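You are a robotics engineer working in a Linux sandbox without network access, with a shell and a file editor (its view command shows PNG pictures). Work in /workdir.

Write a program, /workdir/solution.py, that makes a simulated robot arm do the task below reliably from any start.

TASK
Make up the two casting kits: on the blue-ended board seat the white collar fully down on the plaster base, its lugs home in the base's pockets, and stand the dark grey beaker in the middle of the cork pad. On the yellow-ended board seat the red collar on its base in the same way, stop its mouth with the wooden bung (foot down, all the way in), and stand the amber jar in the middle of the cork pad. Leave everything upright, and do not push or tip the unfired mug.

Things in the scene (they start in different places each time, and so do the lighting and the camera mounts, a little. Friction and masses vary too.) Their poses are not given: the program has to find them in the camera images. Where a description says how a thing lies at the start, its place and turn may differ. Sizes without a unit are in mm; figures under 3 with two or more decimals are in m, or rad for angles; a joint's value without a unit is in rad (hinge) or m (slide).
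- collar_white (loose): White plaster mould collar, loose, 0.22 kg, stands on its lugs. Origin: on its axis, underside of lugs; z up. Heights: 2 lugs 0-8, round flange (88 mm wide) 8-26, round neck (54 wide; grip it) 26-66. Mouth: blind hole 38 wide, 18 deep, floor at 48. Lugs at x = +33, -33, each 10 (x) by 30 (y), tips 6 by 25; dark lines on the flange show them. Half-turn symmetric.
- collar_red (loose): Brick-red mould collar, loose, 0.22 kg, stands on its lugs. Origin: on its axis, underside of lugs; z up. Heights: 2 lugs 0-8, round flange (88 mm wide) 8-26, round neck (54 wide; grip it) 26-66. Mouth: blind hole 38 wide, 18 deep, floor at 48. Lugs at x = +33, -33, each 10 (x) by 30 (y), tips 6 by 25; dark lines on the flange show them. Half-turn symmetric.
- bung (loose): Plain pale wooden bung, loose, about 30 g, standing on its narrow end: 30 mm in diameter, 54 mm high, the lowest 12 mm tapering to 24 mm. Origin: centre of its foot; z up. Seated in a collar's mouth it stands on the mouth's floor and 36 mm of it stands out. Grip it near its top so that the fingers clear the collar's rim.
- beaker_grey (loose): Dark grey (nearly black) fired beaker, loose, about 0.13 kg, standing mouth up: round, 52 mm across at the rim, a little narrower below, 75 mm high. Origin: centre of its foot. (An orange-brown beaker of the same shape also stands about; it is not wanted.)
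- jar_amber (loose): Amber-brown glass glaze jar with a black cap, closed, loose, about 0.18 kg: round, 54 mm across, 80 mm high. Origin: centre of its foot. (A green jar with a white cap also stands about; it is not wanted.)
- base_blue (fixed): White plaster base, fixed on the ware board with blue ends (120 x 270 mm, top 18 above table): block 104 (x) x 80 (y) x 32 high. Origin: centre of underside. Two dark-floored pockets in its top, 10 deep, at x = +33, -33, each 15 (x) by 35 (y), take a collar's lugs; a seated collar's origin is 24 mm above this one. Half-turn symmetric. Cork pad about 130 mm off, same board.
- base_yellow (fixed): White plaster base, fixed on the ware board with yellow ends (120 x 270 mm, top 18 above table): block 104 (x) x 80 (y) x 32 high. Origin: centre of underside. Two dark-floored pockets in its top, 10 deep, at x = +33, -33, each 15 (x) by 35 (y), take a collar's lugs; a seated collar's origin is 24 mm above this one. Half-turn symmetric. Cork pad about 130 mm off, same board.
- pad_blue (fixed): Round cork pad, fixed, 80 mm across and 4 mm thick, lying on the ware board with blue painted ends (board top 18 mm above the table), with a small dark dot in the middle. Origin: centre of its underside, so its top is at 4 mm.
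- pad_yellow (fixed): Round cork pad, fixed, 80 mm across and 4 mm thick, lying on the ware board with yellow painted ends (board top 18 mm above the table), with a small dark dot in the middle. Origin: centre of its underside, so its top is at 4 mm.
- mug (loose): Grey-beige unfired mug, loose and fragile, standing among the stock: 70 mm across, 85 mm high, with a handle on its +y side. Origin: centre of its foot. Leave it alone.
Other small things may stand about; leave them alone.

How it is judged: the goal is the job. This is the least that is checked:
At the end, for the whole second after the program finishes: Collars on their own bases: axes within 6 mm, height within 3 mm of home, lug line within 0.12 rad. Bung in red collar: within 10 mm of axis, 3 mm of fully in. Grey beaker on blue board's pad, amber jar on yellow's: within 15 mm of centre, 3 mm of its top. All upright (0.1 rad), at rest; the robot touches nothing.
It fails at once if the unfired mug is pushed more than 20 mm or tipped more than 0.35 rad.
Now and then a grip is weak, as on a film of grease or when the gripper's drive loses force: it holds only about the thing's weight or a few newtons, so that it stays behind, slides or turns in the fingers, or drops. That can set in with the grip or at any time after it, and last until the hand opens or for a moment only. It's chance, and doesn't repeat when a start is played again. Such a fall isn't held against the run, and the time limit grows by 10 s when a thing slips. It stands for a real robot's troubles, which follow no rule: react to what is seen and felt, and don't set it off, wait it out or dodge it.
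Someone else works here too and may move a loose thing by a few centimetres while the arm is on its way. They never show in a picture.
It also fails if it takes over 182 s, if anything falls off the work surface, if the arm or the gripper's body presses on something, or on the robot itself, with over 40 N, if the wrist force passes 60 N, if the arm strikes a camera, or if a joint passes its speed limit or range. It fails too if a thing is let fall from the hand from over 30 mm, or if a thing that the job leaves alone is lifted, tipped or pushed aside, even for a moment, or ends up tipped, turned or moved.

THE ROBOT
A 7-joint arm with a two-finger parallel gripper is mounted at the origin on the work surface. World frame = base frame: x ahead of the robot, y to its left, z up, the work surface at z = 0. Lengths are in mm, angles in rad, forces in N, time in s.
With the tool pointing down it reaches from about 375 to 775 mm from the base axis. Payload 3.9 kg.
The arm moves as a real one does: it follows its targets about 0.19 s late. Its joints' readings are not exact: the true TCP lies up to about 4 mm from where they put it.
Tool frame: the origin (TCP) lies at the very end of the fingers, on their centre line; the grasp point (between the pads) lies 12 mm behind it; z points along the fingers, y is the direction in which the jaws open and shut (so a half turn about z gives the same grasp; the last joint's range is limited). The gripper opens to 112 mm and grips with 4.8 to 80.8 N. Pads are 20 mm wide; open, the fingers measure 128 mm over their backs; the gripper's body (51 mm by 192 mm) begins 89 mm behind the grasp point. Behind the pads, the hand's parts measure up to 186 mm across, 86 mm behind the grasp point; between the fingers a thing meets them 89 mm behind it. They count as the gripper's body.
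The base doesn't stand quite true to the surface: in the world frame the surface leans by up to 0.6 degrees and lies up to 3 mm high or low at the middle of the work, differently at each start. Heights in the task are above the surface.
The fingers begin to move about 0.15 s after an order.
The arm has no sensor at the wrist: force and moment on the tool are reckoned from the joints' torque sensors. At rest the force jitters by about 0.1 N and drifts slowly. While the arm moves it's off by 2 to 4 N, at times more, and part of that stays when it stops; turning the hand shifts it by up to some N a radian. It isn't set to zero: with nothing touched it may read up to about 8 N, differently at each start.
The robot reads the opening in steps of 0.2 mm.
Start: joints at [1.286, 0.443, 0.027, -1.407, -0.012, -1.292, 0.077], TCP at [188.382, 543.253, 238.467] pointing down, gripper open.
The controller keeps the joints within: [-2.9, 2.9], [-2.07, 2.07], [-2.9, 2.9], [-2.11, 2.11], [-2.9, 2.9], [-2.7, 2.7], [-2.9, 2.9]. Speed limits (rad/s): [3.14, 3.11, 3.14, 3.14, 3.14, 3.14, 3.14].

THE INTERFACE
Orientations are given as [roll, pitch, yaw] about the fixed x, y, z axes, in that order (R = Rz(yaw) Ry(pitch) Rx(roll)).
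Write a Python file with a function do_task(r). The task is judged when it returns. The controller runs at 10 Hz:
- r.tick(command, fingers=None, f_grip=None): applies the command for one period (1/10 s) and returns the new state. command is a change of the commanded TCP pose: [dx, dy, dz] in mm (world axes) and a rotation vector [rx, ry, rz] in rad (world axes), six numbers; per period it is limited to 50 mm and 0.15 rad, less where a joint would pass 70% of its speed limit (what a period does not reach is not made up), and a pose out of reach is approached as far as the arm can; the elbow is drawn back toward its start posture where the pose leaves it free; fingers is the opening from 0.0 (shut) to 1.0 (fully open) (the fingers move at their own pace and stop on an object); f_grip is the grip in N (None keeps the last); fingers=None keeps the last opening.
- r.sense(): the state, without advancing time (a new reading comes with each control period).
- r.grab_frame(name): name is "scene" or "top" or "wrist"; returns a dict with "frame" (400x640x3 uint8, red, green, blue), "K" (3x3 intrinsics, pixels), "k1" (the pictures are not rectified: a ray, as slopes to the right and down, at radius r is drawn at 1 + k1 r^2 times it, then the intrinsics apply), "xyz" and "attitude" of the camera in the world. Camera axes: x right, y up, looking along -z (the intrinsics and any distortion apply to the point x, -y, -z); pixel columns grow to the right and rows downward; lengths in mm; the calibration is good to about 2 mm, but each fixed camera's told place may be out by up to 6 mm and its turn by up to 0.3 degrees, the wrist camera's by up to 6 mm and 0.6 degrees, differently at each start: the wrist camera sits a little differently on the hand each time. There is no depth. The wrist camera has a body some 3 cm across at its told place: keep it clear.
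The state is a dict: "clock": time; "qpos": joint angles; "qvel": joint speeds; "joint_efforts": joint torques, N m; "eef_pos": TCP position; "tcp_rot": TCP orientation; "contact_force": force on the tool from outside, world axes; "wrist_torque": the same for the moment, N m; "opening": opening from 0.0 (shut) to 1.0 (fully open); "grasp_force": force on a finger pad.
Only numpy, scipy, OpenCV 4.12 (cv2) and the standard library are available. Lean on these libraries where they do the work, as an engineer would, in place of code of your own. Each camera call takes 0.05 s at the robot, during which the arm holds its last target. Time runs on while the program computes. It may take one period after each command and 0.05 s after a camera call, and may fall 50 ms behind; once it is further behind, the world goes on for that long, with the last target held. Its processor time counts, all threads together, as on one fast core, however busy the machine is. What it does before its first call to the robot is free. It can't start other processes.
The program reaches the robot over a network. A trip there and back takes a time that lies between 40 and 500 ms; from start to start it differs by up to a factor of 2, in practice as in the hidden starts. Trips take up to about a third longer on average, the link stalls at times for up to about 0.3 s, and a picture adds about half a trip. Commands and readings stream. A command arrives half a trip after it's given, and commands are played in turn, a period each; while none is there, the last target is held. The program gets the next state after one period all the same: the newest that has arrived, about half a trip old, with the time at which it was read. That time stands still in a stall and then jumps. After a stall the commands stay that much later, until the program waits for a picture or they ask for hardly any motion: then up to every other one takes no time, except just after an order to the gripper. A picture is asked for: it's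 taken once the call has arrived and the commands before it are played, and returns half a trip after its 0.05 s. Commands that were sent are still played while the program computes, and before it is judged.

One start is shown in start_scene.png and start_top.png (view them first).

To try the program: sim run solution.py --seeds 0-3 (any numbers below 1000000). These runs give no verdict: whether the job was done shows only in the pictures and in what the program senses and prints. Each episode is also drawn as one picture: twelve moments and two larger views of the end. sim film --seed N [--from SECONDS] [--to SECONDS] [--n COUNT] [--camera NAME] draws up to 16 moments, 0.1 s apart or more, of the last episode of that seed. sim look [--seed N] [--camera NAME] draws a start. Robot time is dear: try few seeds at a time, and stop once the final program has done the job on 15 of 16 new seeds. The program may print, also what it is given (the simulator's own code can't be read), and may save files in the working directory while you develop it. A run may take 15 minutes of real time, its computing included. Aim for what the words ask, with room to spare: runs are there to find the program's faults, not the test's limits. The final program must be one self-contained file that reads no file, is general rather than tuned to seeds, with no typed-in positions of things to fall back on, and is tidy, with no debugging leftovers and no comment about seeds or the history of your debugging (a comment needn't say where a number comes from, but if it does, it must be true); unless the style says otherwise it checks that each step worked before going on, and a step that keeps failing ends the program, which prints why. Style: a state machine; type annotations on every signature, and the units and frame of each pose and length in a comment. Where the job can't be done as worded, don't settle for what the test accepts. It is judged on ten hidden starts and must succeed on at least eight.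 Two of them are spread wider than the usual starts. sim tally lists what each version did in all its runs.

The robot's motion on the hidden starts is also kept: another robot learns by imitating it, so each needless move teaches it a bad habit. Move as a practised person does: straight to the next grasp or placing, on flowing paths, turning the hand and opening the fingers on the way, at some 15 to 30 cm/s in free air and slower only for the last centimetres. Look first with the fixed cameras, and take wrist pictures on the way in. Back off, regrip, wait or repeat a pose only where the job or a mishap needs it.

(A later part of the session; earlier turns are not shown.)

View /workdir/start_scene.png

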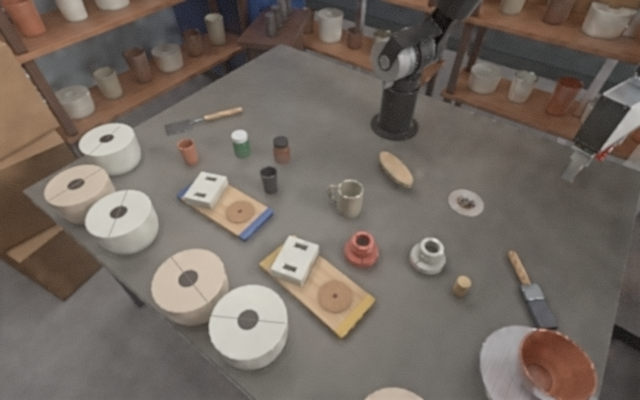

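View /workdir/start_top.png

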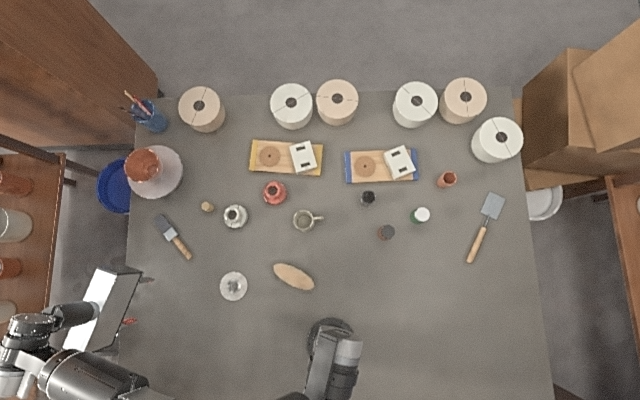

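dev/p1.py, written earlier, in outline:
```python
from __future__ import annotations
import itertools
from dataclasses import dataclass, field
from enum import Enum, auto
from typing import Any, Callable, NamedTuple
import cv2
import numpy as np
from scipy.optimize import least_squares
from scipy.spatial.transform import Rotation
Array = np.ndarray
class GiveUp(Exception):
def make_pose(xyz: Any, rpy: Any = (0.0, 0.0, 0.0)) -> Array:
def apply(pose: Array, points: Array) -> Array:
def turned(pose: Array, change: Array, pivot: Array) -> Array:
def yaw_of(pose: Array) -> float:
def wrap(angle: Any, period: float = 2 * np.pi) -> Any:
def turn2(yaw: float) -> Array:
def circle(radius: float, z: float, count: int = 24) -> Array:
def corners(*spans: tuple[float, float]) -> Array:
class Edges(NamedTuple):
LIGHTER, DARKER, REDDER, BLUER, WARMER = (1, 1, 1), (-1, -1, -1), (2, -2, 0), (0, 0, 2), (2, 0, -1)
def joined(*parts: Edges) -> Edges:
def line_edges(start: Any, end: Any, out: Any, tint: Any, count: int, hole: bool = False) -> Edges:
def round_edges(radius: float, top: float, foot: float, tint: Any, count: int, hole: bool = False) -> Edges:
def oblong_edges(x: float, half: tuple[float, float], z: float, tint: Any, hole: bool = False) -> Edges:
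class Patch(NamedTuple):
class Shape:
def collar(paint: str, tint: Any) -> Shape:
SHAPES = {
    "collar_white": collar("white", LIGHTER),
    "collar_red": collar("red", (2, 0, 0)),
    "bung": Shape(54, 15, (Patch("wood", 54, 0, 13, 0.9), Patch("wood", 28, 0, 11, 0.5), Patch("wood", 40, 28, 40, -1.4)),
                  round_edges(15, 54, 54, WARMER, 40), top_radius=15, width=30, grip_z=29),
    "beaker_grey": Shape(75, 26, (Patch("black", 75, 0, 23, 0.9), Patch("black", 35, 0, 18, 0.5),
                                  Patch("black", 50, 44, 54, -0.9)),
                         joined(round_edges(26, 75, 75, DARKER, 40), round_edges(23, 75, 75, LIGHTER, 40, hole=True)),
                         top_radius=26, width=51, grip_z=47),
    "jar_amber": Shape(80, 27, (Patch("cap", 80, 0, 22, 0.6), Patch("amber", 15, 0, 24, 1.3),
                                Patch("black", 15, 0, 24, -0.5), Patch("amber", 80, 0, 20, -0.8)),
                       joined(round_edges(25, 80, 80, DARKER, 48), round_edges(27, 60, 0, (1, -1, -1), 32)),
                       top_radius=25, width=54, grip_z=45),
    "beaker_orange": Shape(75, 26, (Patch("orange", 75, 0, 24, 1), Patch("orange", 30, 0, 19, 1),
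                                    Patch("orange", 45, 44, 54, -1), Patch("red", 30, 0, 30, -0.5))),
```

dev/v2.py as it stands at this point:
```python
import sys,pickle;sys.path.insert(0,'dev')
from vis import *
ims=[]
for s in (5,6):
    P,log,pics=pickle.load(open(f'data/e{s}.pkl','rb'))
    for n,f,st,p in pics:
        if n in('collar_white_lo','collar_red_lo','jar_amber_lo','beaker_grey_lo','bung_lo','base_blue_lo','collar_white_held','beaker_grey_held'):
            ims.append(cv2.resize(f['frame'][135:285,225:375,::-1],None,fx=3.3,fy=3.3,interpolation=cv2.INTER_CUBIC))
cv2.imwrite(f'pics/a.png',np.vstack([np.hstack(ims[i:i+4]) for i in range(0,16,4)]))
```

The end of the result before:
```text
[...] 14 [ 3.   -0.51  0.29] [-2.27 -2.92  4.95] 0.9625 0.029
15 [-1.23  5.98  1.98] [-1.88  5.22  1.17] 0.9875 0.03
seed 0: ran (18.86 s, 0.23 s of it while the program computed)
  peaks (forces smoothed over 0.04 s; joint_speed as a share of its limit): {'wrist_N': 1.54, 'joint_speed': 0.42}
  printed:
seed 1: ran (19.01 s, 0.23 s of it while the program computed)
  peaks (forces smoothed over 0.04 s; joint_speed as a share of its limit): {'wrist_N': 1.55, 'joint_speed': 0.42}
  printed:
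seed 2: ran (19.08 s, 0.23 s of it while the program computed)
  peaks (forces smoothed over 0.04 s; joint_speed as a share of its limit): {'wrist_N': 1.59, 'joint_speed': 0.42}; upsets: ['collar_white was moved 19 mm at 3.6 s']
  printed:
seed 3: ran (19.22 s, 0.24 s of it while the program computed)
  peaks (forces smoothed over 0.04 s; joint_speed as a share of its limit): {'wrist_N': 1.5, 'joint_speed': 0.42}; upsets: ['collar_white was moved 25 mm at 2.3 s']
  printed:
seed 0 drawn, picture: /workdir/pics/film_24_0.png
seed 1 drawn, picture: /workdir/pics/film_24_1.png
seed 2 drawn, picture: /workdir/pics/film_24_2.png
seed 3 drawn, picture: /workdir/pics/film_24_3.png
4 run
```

```bash
cd /workdir; cat > dev/t4.py <<'E'
import sys,pickle,time;sys.path.insert(0,'dev')
from p1 import *
np.set_printoptions(precision=2,suppress=True,linewidth=200)
def hide(v,tcp,opening):
    for sg in(-1,1):
        v.cover(v.clear,apply(tcp,corners((-9,9),(sg*opening/2,sg*(opening/2+9)),(0,-55))),2)
        v.cover(v.clear,apply(tcp,corners((-15,15),(sg*(opening/2+3),sg*(opening/2+16)),(-52,-100))),2)
    v.cover(v.clear,apply(tcp,corners((-25,26),(-96,96),(-104,-150))),2)
if __name__=='__main__':
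 for s in range(4):
    st,w0,b,pics=pickle.load(open(f'data/c{s}.pkl','rb'))
    told=np.linalg.inv(make_pose(st['eef_pos'],st['tcp_rot']))@camera_pose(w0);m=calibrate_mount(w0,told)
    obs=[];print('seed',s,'coarse',b[1][:3,3],yaw_of(b[1]),b[2][:3,3])
    for n,f,_ in pics:
        tcp=camera_pose(f)@np.linalg.inv(told);v=View(f,tcp@m);hide(v,tcp,112)
        ft=fit_edges(v,BASE_EDGES,b[1],(6,6,5,.003,.003,.1),14);fp=fit_edges(v,PAD_EDGES,b[2],(6,6,5,.003,.003,.001),14)
        print(n,tcp[2,3].round(),ft.pose[:3,3],round(yaw_of(ft.pose),3),round(ft.seen,2),round(ft.support,2),'| pad',fp.pose[:3,3],round(fp.seen,2),round(fp.support,2))
        pts,seen=edges_in_view(v,BASE_EDGES,ft.pose,None)
        if n=='rest':obs.append((v,tcp,pts[seen],v.project(apply(ft.pose,pts[seen])),ft.pose))
    def res(x):
        mm=turned(m,np.r_[x[:3],x[3:6]*1e-3],m[:3,3]);P=turned(obs[3][4],np.r_[x[6:9],x[9:]*1e-3],obs[3][4][:3,3]);o=[]
        for v,tcp,p,u,_ in obs: v.pose=tcp@mm;o.append((v.project(apply(P,p))-u).ravel()*.5)
        return np.r_[np.concatenate(o),x[:6]/[3,3,.1,6,6,6],x[9:11]/4]
    o=least_squares(res,np.zeros(12));print('mount residual',o.x[:6],'base',o.x[6:],o.fun.std()*2)
E
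python3 dev/t4.py
```

```text
seed 0 coarse [607. 166.  18.] 0.17453292519943095 [587.  38.  18.]
mov 125.0 [601.55 168.72  23.62] 0.181 1.0 0.93 | pad [587.  38.  18.] 0.0 0.0
rest 121.0 [601.52 168.84  24.24] 0.182 1.0 0.95 | pad [579.1   41.12  18.28] 0.23 0.93
mov 198.0 [600.96 168.54  24.57] 0.182 1.0 0.99 | pad [582.35  45.39  35.16] 0.78 0.84
rest 229.0 [600.78 168.42  24.72] 0.18 1.0 0.97 | pad [582.21  44.33  33.77] 0.89 0.86
mov 238.0 [601.33 169.3   24.95] 0.183 1.0 0.98 | pad [584.35  45.54  37.  ] 0.86 0.82
rest 232.0 [601.29 169.4   24.48] 0.183 1.0 0.98 | pad [584.16  45.13  35.38] 0.91 0.84
mov 150.0 [601.74 169.06  24.01] 0.181 1.0 0.99 | pad [584.12  42.97  28.2 ] 0.72 0.78
rest 121.0 [601.89 168.91  23.99] 0.182 1.0 0.98 | pad [583.92  41.73  25.15] 0.64 0.85
mov 117.0 [601.49 169.21  23.48] 0.182 1.0 0.99 | pad [582.68  42.53  25.95] 1.0 0.55
rest 120.0 [601.34 169.37  23.41] 0.18 1.0 1.0 | pad [581.67  43.33  28.66] 1.0 0.61
mov 123.0 [601.51 168.24  24.56] 0.183 0.92 1.0 | pad [583.58  40.76  27.76] 0.97 0.74
rest 121.0 [601.81 167.62  25.45] 0.18 0.8 0.96 | pad [585.18  40.57  32.53] 0.91 0.67
mov 119.0 [602.09 169.28  22.92] 0.18 0.83 0.98 | pad [583.85  45.99  27.94] 0.94 0.72
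rest 121.0 [602.2  169.3   22.65] 0.182 0.81 1.0 | pad [583.95  46.12  27.42] 0.94 0.67
mov 120.0 [601.79 168.74  23.78] 0.182 1.0 1.0 | pad [583.21  42.65  30.02] 0.8 0.55
rest 119.0 [601.76 168.67  23.55] 0.182 1.0 0.99 | pad [582.9   42.    28.47] 0.81 0.58
mov 201.0 [601.98 168.75  24.57] 0.182 1.0 0.99 | pad [583.43  42.61  33.42] 1.0 0.69
rest 230.0 [602.09 168.67  24.57] 0.181 1.0 1.0 | pad [583.82  43.63  38.98] 1.0 0.75
mount residual [-0.77 -0.78 -0.   -4.86  2.45  6.09] base [-0.34 -0.18 -1.17 -0.05  1.99 -7.17] 0.24221703218169469
seed 1 coarse [669. 208.  18.] -0.17453292519943453 [663.  80.  18.]
mov 123.0 [667.97 206.76  17.65] -0.201 1.0 0.98 | pad [663.  80.  18.] 0.0 0.0
rest 121.0 [667.96 206.78  17.92] -0.2 1.0 0.95 | pad [663.  80.  18.] 0.0 0.0
mov 197.0 [668.   206.63  17.77] -0.201 1.0 0.98 | pad [669.38  83.12  32.5 ] 0.64 0.95
rest 229.0 [667.99 206.53  17.6 ] -0.2 1.0 0.99 | pad [669.51  85.16  39.14] 0.78 0.94
mov 233.0 [667.66 206.5   17.6 ] -0.201 1.0 0.94 | pad [671.13  81.03  33.09] 0.91 0.79
rest 231.0 [667.68 206.49  17.66] -0.202 1.0 0.95 | pad [671.87  82.14  37.7 ] 0.95 0.8
mov 155.0 [667.89 206.75  18.08] -0.201 1.0 0.98 | pad [670.85  79.38  25.74] 0.81 0.67
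rest 122.0 [667.99 206.82  18.16] -0.2 1.0 0.97 | pad [670.87  79.42  24.54] 0.78 0.54
mov 114.0 [667.81 207.18  17.53] -0.202 1.0 0.96 | pad [669.66  80.92  29.24] 1.0 0.56
rest 119.0 [667.95 207.42  17.2 ] -0.203 0.94 0.98 | pad [668.07  80.65  28.69] 1.0 0.53
mov 124.0 [667.7  206.2   18.55] -0.201 0.96 0.98 | pad [671.33  77.76  29.45] 0.95 0.61
rest 121.0 [667.57 206.14  18.11] -0.203 0.86 0.98 | pad [671.15  76.59  26.89] 1.0 0.55
mov 121.0 [668.3  206.93  17.31] -0.2 0.87 0.93 | pad [671.03  85.14  29.86] 1.0 0.66
rest 121.0 [668.38 207.02  17.58] -0.2 0.84 0.98 | pad [670.85  85.8   29.64] 1.0 0.61
mov 120.0 [667.78 206.86  17.25] -0.202 1.0 0.93 | pad [669.15  80.2   32.22] 0.73 0.51
rest 119.0 [667.71 206.75  17.53] -0.203 1.0 0.96 | pad [669.04  80.21  33.59] 0.75 0.5
mov 201.0 [667.55 206.72  17.52] -0.204 1.0 0.99 | pad [668.54  79.76  33.92] 1.0 0.62
rest 230.0 [667.41 206.79  17.14] -0.203 1.0 0.98 | pad [668.54  79.85  35.47] 1.0 0.61
mount residual [-0.78  0.66  0.    1.56  2.28  6.25] base [-0.25 -0.02 -0.72  0.77  1.47 -7.62] 0.1702296433397051
seed 2 coarse [637. -17.  18.] -0.17453292519943453 [651. 111.  18.]
mov 122.0 [634.72 -18.65  17.92] -0.143 1.0 0.97 | pad [646.   109.55  28.85] 0.8 0.53
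rest 121.0 [634.56 -18.45  18.34] -0.138 1.0 0.96 | pad [646.08 109.44  28.62] 0.77 0.53
mov 199.0 [634.56 -18.32  19.82] -0.142 1.0 0.97 | pad [646.1  108.95  33.52] 0.98 0.78
rest 229.0 [634.58 -18.29  19.12] -0.143 1.0 0.96 | pad [645.93 109.44  31.69] 1.0 0.81
mov 239.0 [634.26 -18.57  17.69] -0.14 1.0 1.0 | pad [646.89 107.09  31.99] 1.0 0.92
rest 233.0 [634.25 -18.39  17.83] -0.137 1.0 1.0 | pad [646.56 106.6   33.49] 1.0 0.83
mov 150.0 [634.4  -18.53  17.09] -0.137 1.0 0.98 | pad [646.49 107.74  26.64] 1.0 0.73
rest 121.0 [634.55 -18.48  17.67] -0.137 1.0 0.99 | pad [646.42 108.13  25.55] 1.0 0.58
mov 116.0 [633.69 -18.17  18.03] -0.139 1.0 0.98 | pad [644.72 107.49  28.05] 1.0 0.62
rest 119.0 [634.67 -17.82  17.43] -0.14 1.0 0.98 | pad [644.11 106.78  31.28] 1.0 0.67
mov 123.0 [634.3  -19.24  17.93] -0.137 0.96 1.0 | pad [646.15 104.34  26.88] 1.0 0.66
rest 121.0 [634.02 -19.29  18.99] -0.137 0.84 0.95 | pad [645.82 104.53  26.39] 1.0 0.66
mov 118.0 [635.26 -17.86  18.62] -0.141 0.86 0.99 | pad [647.24 110.57  26.91] 1.0 0.67
rest 122.0 [635.34 -18.76  17.81] -0.137 0.85 1.0 | pad [647.35 110.5   25.78] 1.0 0.55
mov 120.0 [634.25 -18.49  17.98] -0.141 1.0 0.99 | pad [645.71 111.2   17.19] 0.19 1.0
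rest 119.0 [634.23 -18.51  18.17] -0.14 1.0 0.99 | pad [651. 111.  18.] 0.0 0.0
mov 206.0 [634.06 -18.35  18.13] -0.139 1.0 1.0 | pad [644.04 105.45  33.81] 0.72 0.98
rest 230.0 [634.   -18.4   17.82] -0.139 1.0 0.99 | pad [643.98 104.    37.92] 0.8 0.9
mount residual [-0.61  0.4  -0.    0.53  1.46  7.89] base [-0.16  0.08  0.21  0.93  0.01 -9.59] 0.18454380027895187
seed 3 coarse [564.  88.  18.] -0.2617993877991509 [574. 214.  18.]
mov 124.0 [561.96  91.53  18.47] -0.238 1.0 0.97 | pad [572.87 217.39  23.11] 0.8 0.53
rest 121.0 [561.92  91.33  18.13] -0.238 1.0 0.99 | pad [572.9  217.25  23.51] 0.75 0.52
mov 199.0 [561.48  90.88  17.9 ] -0.24 1.0 0.95 | pad [572.71 216.97  21.52] 0.94 0.68
rest 230.0 [561.37  90.71  17.1 ] -0.239 1.0 0.96 | pad [572.73 216.74  24.49] 1.0 0.8
mov 238.0 [560.82  91.88  17.99] -0.234 1.0 0.99 | pad [572.54 217.71  22.67] 1.0 0.8
rest 232.0 [560.88  91.93  17.68] -0.235 1.0 0.98 | pad [572.93 216.65  25.79] 1.0 0.8
mov 150.0 [561.43  91.73  17.61] -0.236 1.0 0.98 | pad [573.25 217.1   22.37] 1.0 0.75
rest 121.0 [561.59  91.64  17.43] -0.235 1.0 0.97 | pad [573.33 217.48  20.72] 1.0 0.73
mov 118.0 [561.49  92.06  17.29] -0.236 1.0 1.0 | pad [572.41 217.17  22.05] 1.0 0.67
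rest 120.0 [561.5   92.13  17.39] -0.236 0.93 1.0 | pad [571.92 217.12  22.16] 0.86 0.73
mov 122.0 [561.52  91.05  18.93] -0.234 0.95 0.99 | pad [572.73 215.44  21.81] 1.0 0.78
rest 121.0 [561.3   91.01  18.6 ] -0.236 0.85 0.95 | pad [572.5  216.18  19.86] 0.89 0.72
mov 119.0 [561.82  91.76  16.94] -0.24 0.88 0.98 | pad [573.38 218.88  19.39] 1.0 0.62
rest 121.0 [561.94  91.73  16.92] -0.238 0.84 0.96 | pad [573.44 219.06  19.31] 1.0 0.66
mov 120.0 [561.83  92.07  17.65] -0.235 1.0 1.0 | pad [574. 214.  18.] 0.0 0.0
rest 119.0 [561.85  91.96  17.71] -0.235 1.0 0.99 | pad [574. 214.  18.] 0.0 0.0
mov 201.0 [561.9   92.13  18.11] -0.236 1.0 1.0 | pad [572.97 217.95  20.53] 0.42 1.0
rest 230.0 [561.9   92.3   17.29] -0.235 1.0 1.0 | pad [572.9  215.29  29.05] 0.73 0.89
mount residual [-0.78 -0.42 -0.   -2.74  3.88  5.04] base [ 0.28 -0.01 -0.24 -0.07 -1.4  -6.3 ] 0.16031300456673225
```

```bash
cd /workdir; cat > dev/t5.py <<'E'
import sys,pickle,time;sys.path.insert(0,'dev')
from p1 import *
from t4 import hide
import p1
np.set_printoptions(precision=2,suppress=True,linewidth=220)
p1.PAD_EDGES=PAD=round_edges(5.8,4,4,LIGHTER,24,hole=True)
def prof(v,pose,z,r0,r1,ch=0):
    rs=np.arange(r0,r1,.25);P=np.array([circle(r,z,72) for r in rs]);u=v.project(apply(pose,P));c=sample(v.rgb,u,cv2.INTER_CUBIC)[...,ch]
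    d=np.median(c[4:]-c[:-4],axis=1);return f'max {rs[2:-2][d.argmax()]} {d.max():.0f} min {rs[2:-2][d.argmin()]} {d.min():.0f}'
for s in (5,6):
    P,log,pics=pickle.load(open(f'data/e{s}.pkl','rb'));w0,st=pics[0][1:3]
    told=np.linalg.inv(make_pose(st['eef_pos'],st['tcp_rot']))@camera_pose(w0);m=calibrate_mount(w0,told)
    zs=[];VV=[]
    for n,f,st,p in pics[1:]:
        tcp=camera_pose(f)@np.linalg.inv(told);v=View(f,tcp@m);hide(v,tcp,st['opening']*112);VV.append((n,v,tcp,p))
        for c in('blue','yellow'):
            ft=fit_edges(v,BASE_EDGES,make_pose((*P['base_'+c],18),(0,0,P['yaw'+c])),(6,6,5,.003,.003,.1),14)
            if ft.seen>.8 and ft.support>.8: zs.append((ft.pose[0,3],ft.pose[1,3],ft.pose[2,3]-18,yaw_of(ft.pose)))
    zs=np.array(zs);print(zs[np.argsort(zs[:,1])]);z0=np.median(zs[:,2])
    for n,v,tcp,p in VV:
        k=n.rsplit('_',1)[0];t=time.process_time()
        if k=='pad_yellow':
            f=fit_edges(v,PAD,make_pose((*p,18+z0)),(6,6,.01,.003,.003,.001),12);print(n,f.pose[:3,3],f[1:],prof(v,f.pose,4,2,10),prof(v,f.pose,4,35,45),prof(v,f.pose,4,35,45,2))
        if k in SHAPES:
            sh=SHAPES[k];z=z0+(90 if n.endswith('held') else 0)
            g=Grid(p,70,2.5);sc,xy=g.peak(g.match([v],sh,z))
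            f=fit_edges(v,sh.edges,make_pose((*xy,z)),(4,4,5,.003,.003,.001),8,sh);t=time.process_time()-t
            f2=fit_edges(v,sh.edges,make_pose((*xy,z)),(4,4,.01,.003,.003,.001),8,sh)
            o=f'{n:18s} {sc:.2f} {xy} {f.pose[:3,3]-[0,0,z]} {f.seen:.2f} {f.support:.2f} | {f2.pose[:2,3]} {f2.support:.2f} t{t:.3f} '
            if sh.lugs:o+=str(np.array(find_lug_line(v,f.pose,sh)))
            else:o+=prof(v,f2.pose,sh.height,sh.top_radius-6,sh.top_radius+4)
            print(o, apply(np.linalg.inv(tcp),f.pose[:3,3]) if n[-4:] in('shut','held') else '')
E
python3 dev/t5.py
```

```text
[[682.15  13.82   2.56  -0.09]
 [684.4   14.26   2.49  -0.09]
 [682.7   14.43   2.13  -0.09]
 [683.4   14.69   2.54  -0.09]
 [683.35  14.87   2.79  -0.09]
 [684.61  14.97   1.05  -0.09]
 [685.45  15.41  -0.46  -0.09]
 [685.35  15.87   0.35  -0.09]
 [625.71 343.8    3.88  -0.45]
 [625.54 343.97   4.03  -0.45]
 [625.76 344.77   3.18  -0.45]
 [626.36 345.71   2.31  -0.45]
 [626.35 345.81   2.28  -0.45]
 [626.33 346.9    2.28  -0.45]]
jar_amber_mov      0.92 [481.  394.5] [485.54 386.2  -14.49] 0.80 0.89 | [483.63 389.75] 0.53 t0.019 max 24.5 17 min 27.75 -1 
jar_amber_hi       0.69 [488.5 389.5] [481.18 387.05 -15.97] 0.79 0.84 | [483.76 388.41] 0.34 t0.018 max 23.5 19 min 26.0 -1 
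jar_amber_lo       0.79 [488.5 389.5] [481.41 387.29 -12.05] 0.78 0.90 | [483.89 387.22] 0.45 t0.020 max 24.25 8 min 20.75 -1 
pad_yellow_mov [613.91 214.58  20.4 ] (1.0, 1.0) max 6.0 43 min 9.0 -2 max 43.5 5 min 39.0 -8 max 41.75 5 min 39.25 -5
pad_yellow_hi [613.53 213.86  20.4 ] (1.0, 1.0) max 5.75 36 min 9.25 -1 max 43.5 4 min 39.5 -6 max 41.5 4 min 39.25 -4
pad_yellow_lo [613.7  213.69  20.4 ] (1.0, 1.0) max 5.75 43 min 9.0 -2 max 41.5 4 min 39.0 -8 max 41.5 5 min 39.25 -5
collar_white_mov   0.55 [492.    3.5] [496.56   1.9   -0.43] 0.94 0.12 | [496.56   1.87] 0.12 t0.019 [0.89 0.04] 
collar_white_hi    1.30 [424.5  -9. ] [421.56  -9.69 -17.42] 1.00 0.92 | [423.89 -11.21] 0.43 t0.019 [1.46 0.35] 
collar_white_lo    1.29 [424.5  -9. ] [421.9  -10.   -14.37] 1.00 0.88 | [423.72 -13.93] 0.51 t0.019 [1.46 0.35] 
beaker_grey_mov    1.11 [570. -25.] [563.96 -26.61  -8.42] 1.00 0.79 | [563.85 -27.8 ] 0.55 t0.018 max 25.5 14 min 20.5 -2 
beaker_grey_hi     1.11 [562.5 -25. ] [562.08 -26.6  -12.3 ] 1.00 0.81 | [564.22 -28.34] 0.51 t0.017 max 22.5 12 min 28.25 0 
beaker_grey_lo     1.15 [562.5 -25. ] [562.3  -26.98  -8.85] 0.94 0.63 | [563.67 -28.45] 0.47 t0.016 max 23.25 21 min 28.0 -0 
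bung_mov           1.37 [ 568.5 -183.5] [ 565.24 -185.14   -8.15] 1.00 0.97 | [ 567.1  -183.86] 0.80 t0.015 max 11.75 1 min 14.5 -44 
bung_hi            1.35 [ 566. -186.] [ 564.67 -184.44   -9.32] 1.00 0.97 | [ 566.41 -185.35] 0.90 t0.014 max 11.5 1 min 14.5 -41 
bung_lo            1.36 [ 566. -186.] [ 564.42 -184.47   -9.56] 1.00 0.97 | [ 566.65 -185.55] 0.72 t0.015 max 17.0 1 min 14.25 -48 
collar_red_mov     1.20 [ 439.  -301.5] [ 432.4  -301.49  -15.27] 0.86 0.84 | [ 435.86 -302.46] 0.51 t0.019 [1.85 0.18] 
collar_red_hi      1.35 [ 436.5 -304. ] [ 433.43 -300.17  -18.89] 1.00 0.86 | [ 434.77 -301.78] 0.48 t0.019 [1.85 0.19] 
collar_red_lo      1.35 [ 436.5 -304. ] [ 433.62 -300.67  -15.6 ] 1.00 0.82 | [ 434.5  -301.12] 0.41 t0.019 [1.84 0.23] 
collar_white_open  0.91 [427.  -9.] [421.72 -10.27 -12.06] 0.73 0.75 | [422.68  -9.13] 0.58 t0.019 [1.46 0.36] 
collar_white_shut  0.78 [429.5 -11.5] [423.85 -13.35  -8.29] 0.63 0.76 | [424.44 -12.91] 0.56 t0.019 [1.99 0.01] [ 1.24 -0.34 48.51]
collar_white_held  0.79 [427.  -11.5] [423.36 -13.44  -7.94] 0.63 0.75 | [423.95 -13.41] 0.56 t0.020 [2.27 0.01] [ 1.41 -0.1  47.68]
beaker_grey_open   0.70 [562.5 -25. ] [563.03 -27.27  -4.65] 0.49 0.72 | [564.06 -27.87] 0.58 t0.015 max 22.25 6 min 27.75 -1 
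beaker_grey_shut   0.67 [562.5 -30. ] [564.41 -29.77   0.16] 0.31 0.68 | [564.34 -29.81] 0.73 t0.015 max 23.25 3 min 28.75 -0 [-6.08  0.28 49.78]
beaker_grey_held   0.74 [565. -30.] [564.47 -29.86   1.9 ] 0.31 0.76 | [563.98 -29.72] 0.80 t0.016 max 23.25 2 min 24.0 -0 [-5.49  0.5  47.84]
bung_open          1.21 [ 571.  -188.5] [ 571.88 -189.9    -6.48] 0.93 0.27 | [ 573.09 -191.05] 0.26 t0.015 max 18.25 1 min 15.0 -4 
bung_shut          1.07 [ 636.  -153.5] [ 635.87 -159.52    1.08] 1.00 0.25 | [ 635.97 -159.18] 0.25 t0.017 max 10.75 1 min 15.25 -3 [ 57.95 -46.68  30.27]
bung_held          1.04 [ 631.  -168.5] [ 631.97 -172.51    3.7 ] 1.00 0.28 | [ 631.83 -171.8 ] 0.28 t0.015 max 11.25 1 min 15.5 -5 [ 58.58 -33.03  28.  ]
[[ 582.76 -190.85    7.12   -0.09]
 [ 587.96 -190.21    1.6    -0.08]
 [ 587.4  -189.25    1.53   -0.08]
 [ 585.31 -188.88    3.18   -0.08]
 [ 584.99 -188.74    2.58   -0.08]
 [ 584.9  -188.67    2.53   -0.08]
 [ 655.49   50.3     2.36   -0.41]
 [ 655.42   50.43    3.35   -0.41]
 [ 655.71   51.      1.71   -0.41]
 [ 654.8    51.55    2.38   -0.41]
 [ 656.5    51.62    1.53   -0.41]
 [ 656.74   51.86    1.45   -0.41]
 [ 655.86   52.09    2.1    -0.41]]
collar_red_mov     1.43 [539.5 442.5] [540.7  441.17 -10.73] 1.00 0.80 | [540.2  442.35] 0.61 t0.017 [1.96 0.23] 
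collar_red_hi      1.38 [542.  442.5] [538.18 440.84 -11.43] 1.00 0.85 | [540.38 441.51] 0.53 t0.018 [1.97 0.24] 
collar_red_lo      1.37 [542.  442.5] [538.96 440.95  -8.43] 0.97 0.77 | [540.65 440.66] 0.56 t0.018 [1.97 0.25] 
bung_mov           1.24 [519.5 129.5] [517.91 124.03  -5.42] 0.68 0.96 | [519.33 125.47] 0.96 t0.014 max 17.5 1 min 14.5 -36 
bung_hi            1.35 [519.5 124.5] [516.85 125.88  -7.1 ] 1.00 1.00 | [518.49 125.79] 0.97 t0.014 max 11.75 1 min 14.75 -40 
bung_lo            1.36 [519.5 124.5] [516.96 125.58  -6.39] 1.00 1.00 | [518.85 125.61] 0.97 t0.014 max 12.25 1 min 14.5 -46 
jar_amber_mov      1.14 [466.5 -75.5] [452.   -76.16 -14.85] 0.54 0.65 | [456.19 -74.46] 0.62 t0.016 max 24.75 6 min 20.5 -1 
jar_amber_hi       0.82 [461.5 -75.5] [455.25 -73.58 -14.95] 0.78 0.97 | [457.5  -74.99] 0.45 t0.017 max 24.25 20 min 21.25 -2 
jar_amber_lo       0.86 [461.5 -78. ] [455.39 -73.69 -12.08] 0.78 0.97 | [457.62 -75.  ] 0.25 t0.014 max 23.25 24 min 21.75 -0 
collar_white_mov   1.31 [ 438.  -303.5] [ 437.17 -304.29  -11.99] 1.00 0.88 | [ 440.29 -303.85] 0.57 t0.017 [1.84 0.31] 
collar_white_hi    1.23 [ 438.  -303.5] [ 436.41 -301.89  -12.88] 1.00 0.97 | [ 438.12 -304.6 ] 0.50 t0.015 [1.82 0.37] 
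collar_white_lo    1.15 [ 438.  -303.5] [ 436.85 -302.6    -9.92] 0.93 0.83 | [ 437.9  -304.24] 0.54 t0.016 [1.82 0.43] 
pad_yellow_mov [ 584.88 -320.19   20.36] (1.0, 1.0) max 6.0 28 min 3.25 -1 max 40.25 6 min 38.25 -2 max 40.25 7 min 38.25 -2
pad_yellow_hi [ 584.59 -320.65   20.36] (1.0, 1.0) max 6.0 24 min 8.75 -1 max 40.0 7 min 37.75 -2 max 40.0 7 min 37.75 -1
pad_yellow_lo [ 584.81 -320.91   20.36] (1.0, 1.0) max 6.0 29 min 8.25 -1 max 40.0 8 min 38.25 -2 max 40.0 8 min 38.25 -1
beaker_grey_mov    1.23 [ 515.5 -446.5] [ 515.59 -446.3    -5.49] 1.00 0.95 | [ 517.51 -446.24] 0.76 t0.015 max 22.25 38 min 24.25 -11 
beaker_grey_hi     1.28 [ 515.5 -444. ] [ 515.18 -444.27   -8.09] 1.00 0.80 | [ 516.45 -445.84] 0.69 t0.015 max 22.25 33 min 24.25 -1 
beaker_grey_lo     1.25 [ 515.5 -444. ] [ 515.4  -444.71   -5.76] 1.00 0.82 | [ 516.68 -446.54] 0.59 t0.015 max 22.25 40 min 24.25 -5 
collar_white_open  0.94 [ 438.  -303.5] [ 436.96 -303.18   -6.57] 0.83 0.58 | [ 437.63 -303.78] 0.65 t0.017 [1.82 0.43] 
collar_white_shut  0.64 [ 438. -306.] [ 435.75 -304.73   -3.35] 0.70 0.81 | [ 436.24 -305.06] 0.72 t0.017 [1.83 0.43] [-1.71  0.47 43.39]
collar_white_held  0.61 [ 438. -306.] [ 436.02 -304.95   -3.54] 0.70 0.69 | [ 436.99 -306.13] 0.58 t0.016 [1.83 0.43] [-1.98  0.92 43.29]
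beaker_grey_open   0.95 [ 515.5 -446.5] [ 515.55 -445.23   -3.19] 0.57 0.70 | [ 515.91 -446.12] 0.48 t0.013 max 22.5 38 min 24.25 -3 
beaker_grey_shut   0.95 [ 520.5 -461.5] [ 520.4  -465.67    3.7 ] 0.54 0.33 | [ 519.67 -465.04] 0.23 t0.014 max 26.5 3 min 28.75 -0 [ 9.29  7.35 45.9 ]
beaker_grey_held   0.94 [ 513. -449.] [ 512.58 -449.1    -1.08] 0.34 0.59 | [ 512.83 -449.37] 0.56 t0.014 max 22.25 27 min 24.5 -1 [-7.05  0.21 50.82]
bung_open          1.30 [519.5 124.5] [517.16 125.38  -4.91] 0.80 0.94 | [519.12 125.39] 0.61 t0.015 max 17.5 1 min 14.5 -54 
bung_shut          0.94 [517.  119.5] [520.09 121.72  -2.56] 0.40 0.44 | [521.17 121.57] 0.36 t0.015 max 18.25 1 min 14.75 -31 [-2.57  0.13 34.82]
bung_held          0.92 [517.  119.5] [517.  119.5   0. ] 0.00 0.00 | [517.  119.5] 0.00 t0.007 max 18.0 2 min 11.5 -7 [-5.51  1.54 31.87]
```

```bash
cd /workdir; cat > dev/t6.py <<'E'
import sys,pickle,time;sys.path.insert(0,'dev')
from p1 import *
from t4 import hide
np.set_printoptions(precision=2,suppress=True,linewidth=220)
Z={5:2.3,6:2.2};items=[]
for s in (5,6):
    P,log,pics=pickle.load(open(f'data/e{s}.pkl','rb'));w0,st=pics[0][1:3]
    told=np.linalg.inv(make_pose(st['eef_pos'],st['tcp_rot']))@camera_pose(w0);m=calibrate_mount(w0,told)
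    for n,f,st,p in pics[1:]:
        k=n.rsplit('_',1)[0]
        if k in SHAPES and n[-3:] in('_hi','_lo','pen') :
            tcp=camera_pose(f)@np.linalg.inv(told);v=View(f,tcp@m);hide(v,tcp,st['opening']*112);sh=SHAPES[k]
            g=Grid(p,30,2.5);sc,xy=g.peak(g.match([v],sh,Z[s]));f=fit_edges(v,sh.edges,make_pose((*xy,Z[s])),(4,4,5,.003,.003,.001),8,sh)
            e=v.pose[:3,3];q=f.pose[:3,3]+[0,0,sh.height*.7];q=e+(q-e)*(Z[s]+sh.height*.7-e[2])/(q[2]-e[2])
            items.append((k,v,make_pose((*q[:2],Z[s]))))
def sweep(k,mk,vals):
    for val in vals:
        r=[fit_edges(v,mk(val),p,(3,3,5,.003,.003,.001),4,SHAPES[n]) for n,v,p in items if n.startswith(k)]
        print(k,val,np.array([f.pose[2,3]-2.25 for f in r]),np.mean([f.support for f in r]).round(2))
sweep('collar',lambda r:round_edges(r,26,8,(2,0,0),60),(41,42,43,44))
sweep('collar',lambda r:round_edges(r,66,48,(2,0,0),40,True),(17,17.5,18,18.5))
sweep('collar',lambda r:joined(round_edges(r[0],26,r[1],(2,0,0),60),round_edges(r[2],66,r[3],(2,0,0),40,True)),[(43,8,18,48),(43,8,17.5,48),(42.5,8,17.5,48),(43.5,8,17.5,48),(43,14,17.5,48),(43,8,17.5,52)])
sweep('bung',lambda r:round_edges(r,54,54,WARMER,40),(14.3,14.6))
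sweep('beaker',lambda r:joined(round_edges(r[0],75,75,DARKER,40),round_edges(r[1],75,75,LIGHTER,40,True)),[(25.5,22),(25.5,22.3),(25.7,22.5),(25.2,22.2)])
sweep('jar',lambda r:round_edges(r,80,80,DARKER,48),(23.5,24))
sweep('jar',lambda r:joined(round_edges(23.7,80,80,DARKER,48),round_edges(r,60,0,(1,-1,-1),32)),(25,26,27))
ims=[]
for n,v,p in items:
  if n.startswith('collar') or n.startswith('jar'):
    im=cv2.resize(v.rgb[...,::-1].astype('u1'),None,fx=3,fy=3,interpolation=cv2.INTER_CUBIC);sh=SHAPES[n]
    pts,seen=edges_in_view(v,sh.edges,p,sh)
    for u in v.project(apply(p,pts[seen])):cv2.circle(im,tuple(((u+.5)*3).astype(int)),1,(0,255,0),-1)
    c=(v.project(p[:3,3]+[0,0,30])*3).astype(int);ims.append(im[c[1]-220:c[1]+220,c[0]-220:c[0]+220])
cv2.imwrite('pics/a.png',np.vstack([np.hstack(ims[i:i+4]) for i in range(0,12,4)]))
E
python3 dev/t6.py
```

View /workdir/pics/a.png

```text
collar 41 [ 6.3   4.24  0.3  -2.13  0.62  1.39  2.37  5.54  4.02  2.44] 0.74
collar 42 [-1.99 -2.4  -4.56 -4.17 -4.14  3.6   2.68  1.64  0.76 -0.31] 0.78
collar 43 [-10.34  -8.77 -13.04 -10.66  -9.     3.07  -0.67  -5.9   -5.1   -4.86] 0.77
collar 44 [-18.45 -15.67 -20.64 -17.32 -13.77  -0.86  -3.21 -14.28 -11.42  -9.39] 0.77
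collar 17 [27.11 21.15 26.5  18.3  13.26 -0.5  -0.27 29.7  25.69 18.4 ] 0.84
collar 17.5 [17.59 13.86 16.99 10.89  8.18 -3.28 -0.39 20.57 18.41 14.27] 0.84
collar 18 [ 8.31  6.83  9.41  4.99  3.03 -1.65  0.13 12.09 11.22  9.03] 0.84
collar 18.5 [ 0.19 -0.25 -0.01 -1.51 -2.07  0.21 -0.57  3.62  4.21  4.06] 0.84
collar (43, 8, 18, 48) [-7.88 -7.29 -8.38 -8.51 -7.96  1.01 -0.32 -3.65 -2.81 -4.16] 0.61
collar (43, 8, 17.5, 48) [-7.66 -8.02 -7.81 -9.35 -8.75  0.1   0.   -3.27 -3.89 -4.63] 0.58
collar (42.5, 8, 17.5, 48) [-3.59 -4.31 -3.88 -5.51 -6.08  5.62  2.63  0.88 -0.35 -2.33] 0.61
collar (43.5, 8, 17.5, 48) [-12.39 -11.3  -12.15 -13.11 -11.32   0.99  -1.17  -7.16  -7.39  -7.06] 0.57
collar (43, 14, 17.5, 48) [-7.34 -7.57 -7.81 -9.25 -8.63 -2.17  1.49 -2.4  -3.14 -4.22] 0.58
collar (43, 8, 17.5, 52) [-7.71 -7.03 -7.5  -8.7  -7.51 -0.88 -0.23 -3.26 -2.91 -2.07] 0.59
bung 14.3 [ 3.15  1.51 -0.93  5.49  4.44  2.84] 0.97
bung 14.6 [-1.63 -2.8  -3.76 -0.16 -0.27 -0.49] 0.97
beaker (25.5, 22) [-3.03 -3.67 -1.46  2.97  2.12  1.24] 0.87
beaker (25.5, 22.3) [-4.36 -5.02 -1.64  0.07  0.28  0.71] 0.84
beaker (25.7, 22.5) [-6.57 -6.95 -2.13 -2.16 -1.6  -0.35] 0.83
beaker (25.2, 22.2) [-1.99 -3.01  0.85  2.04  1.81  1.94] 0.81
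jar 23.5 [0.89 0.69 2.98 6.34] 0.7
jar 24 [-4.92 -3.8  -2.72  3.54] 0.71
jar 25 [-0.22  0.07  0.86  5.88] 0.68
jar 26 [-0.65 -0.71 -0.5   5.65] 0.7
jar 27 [-1.71 -1.56 -1.32  9.37] 0.71
```

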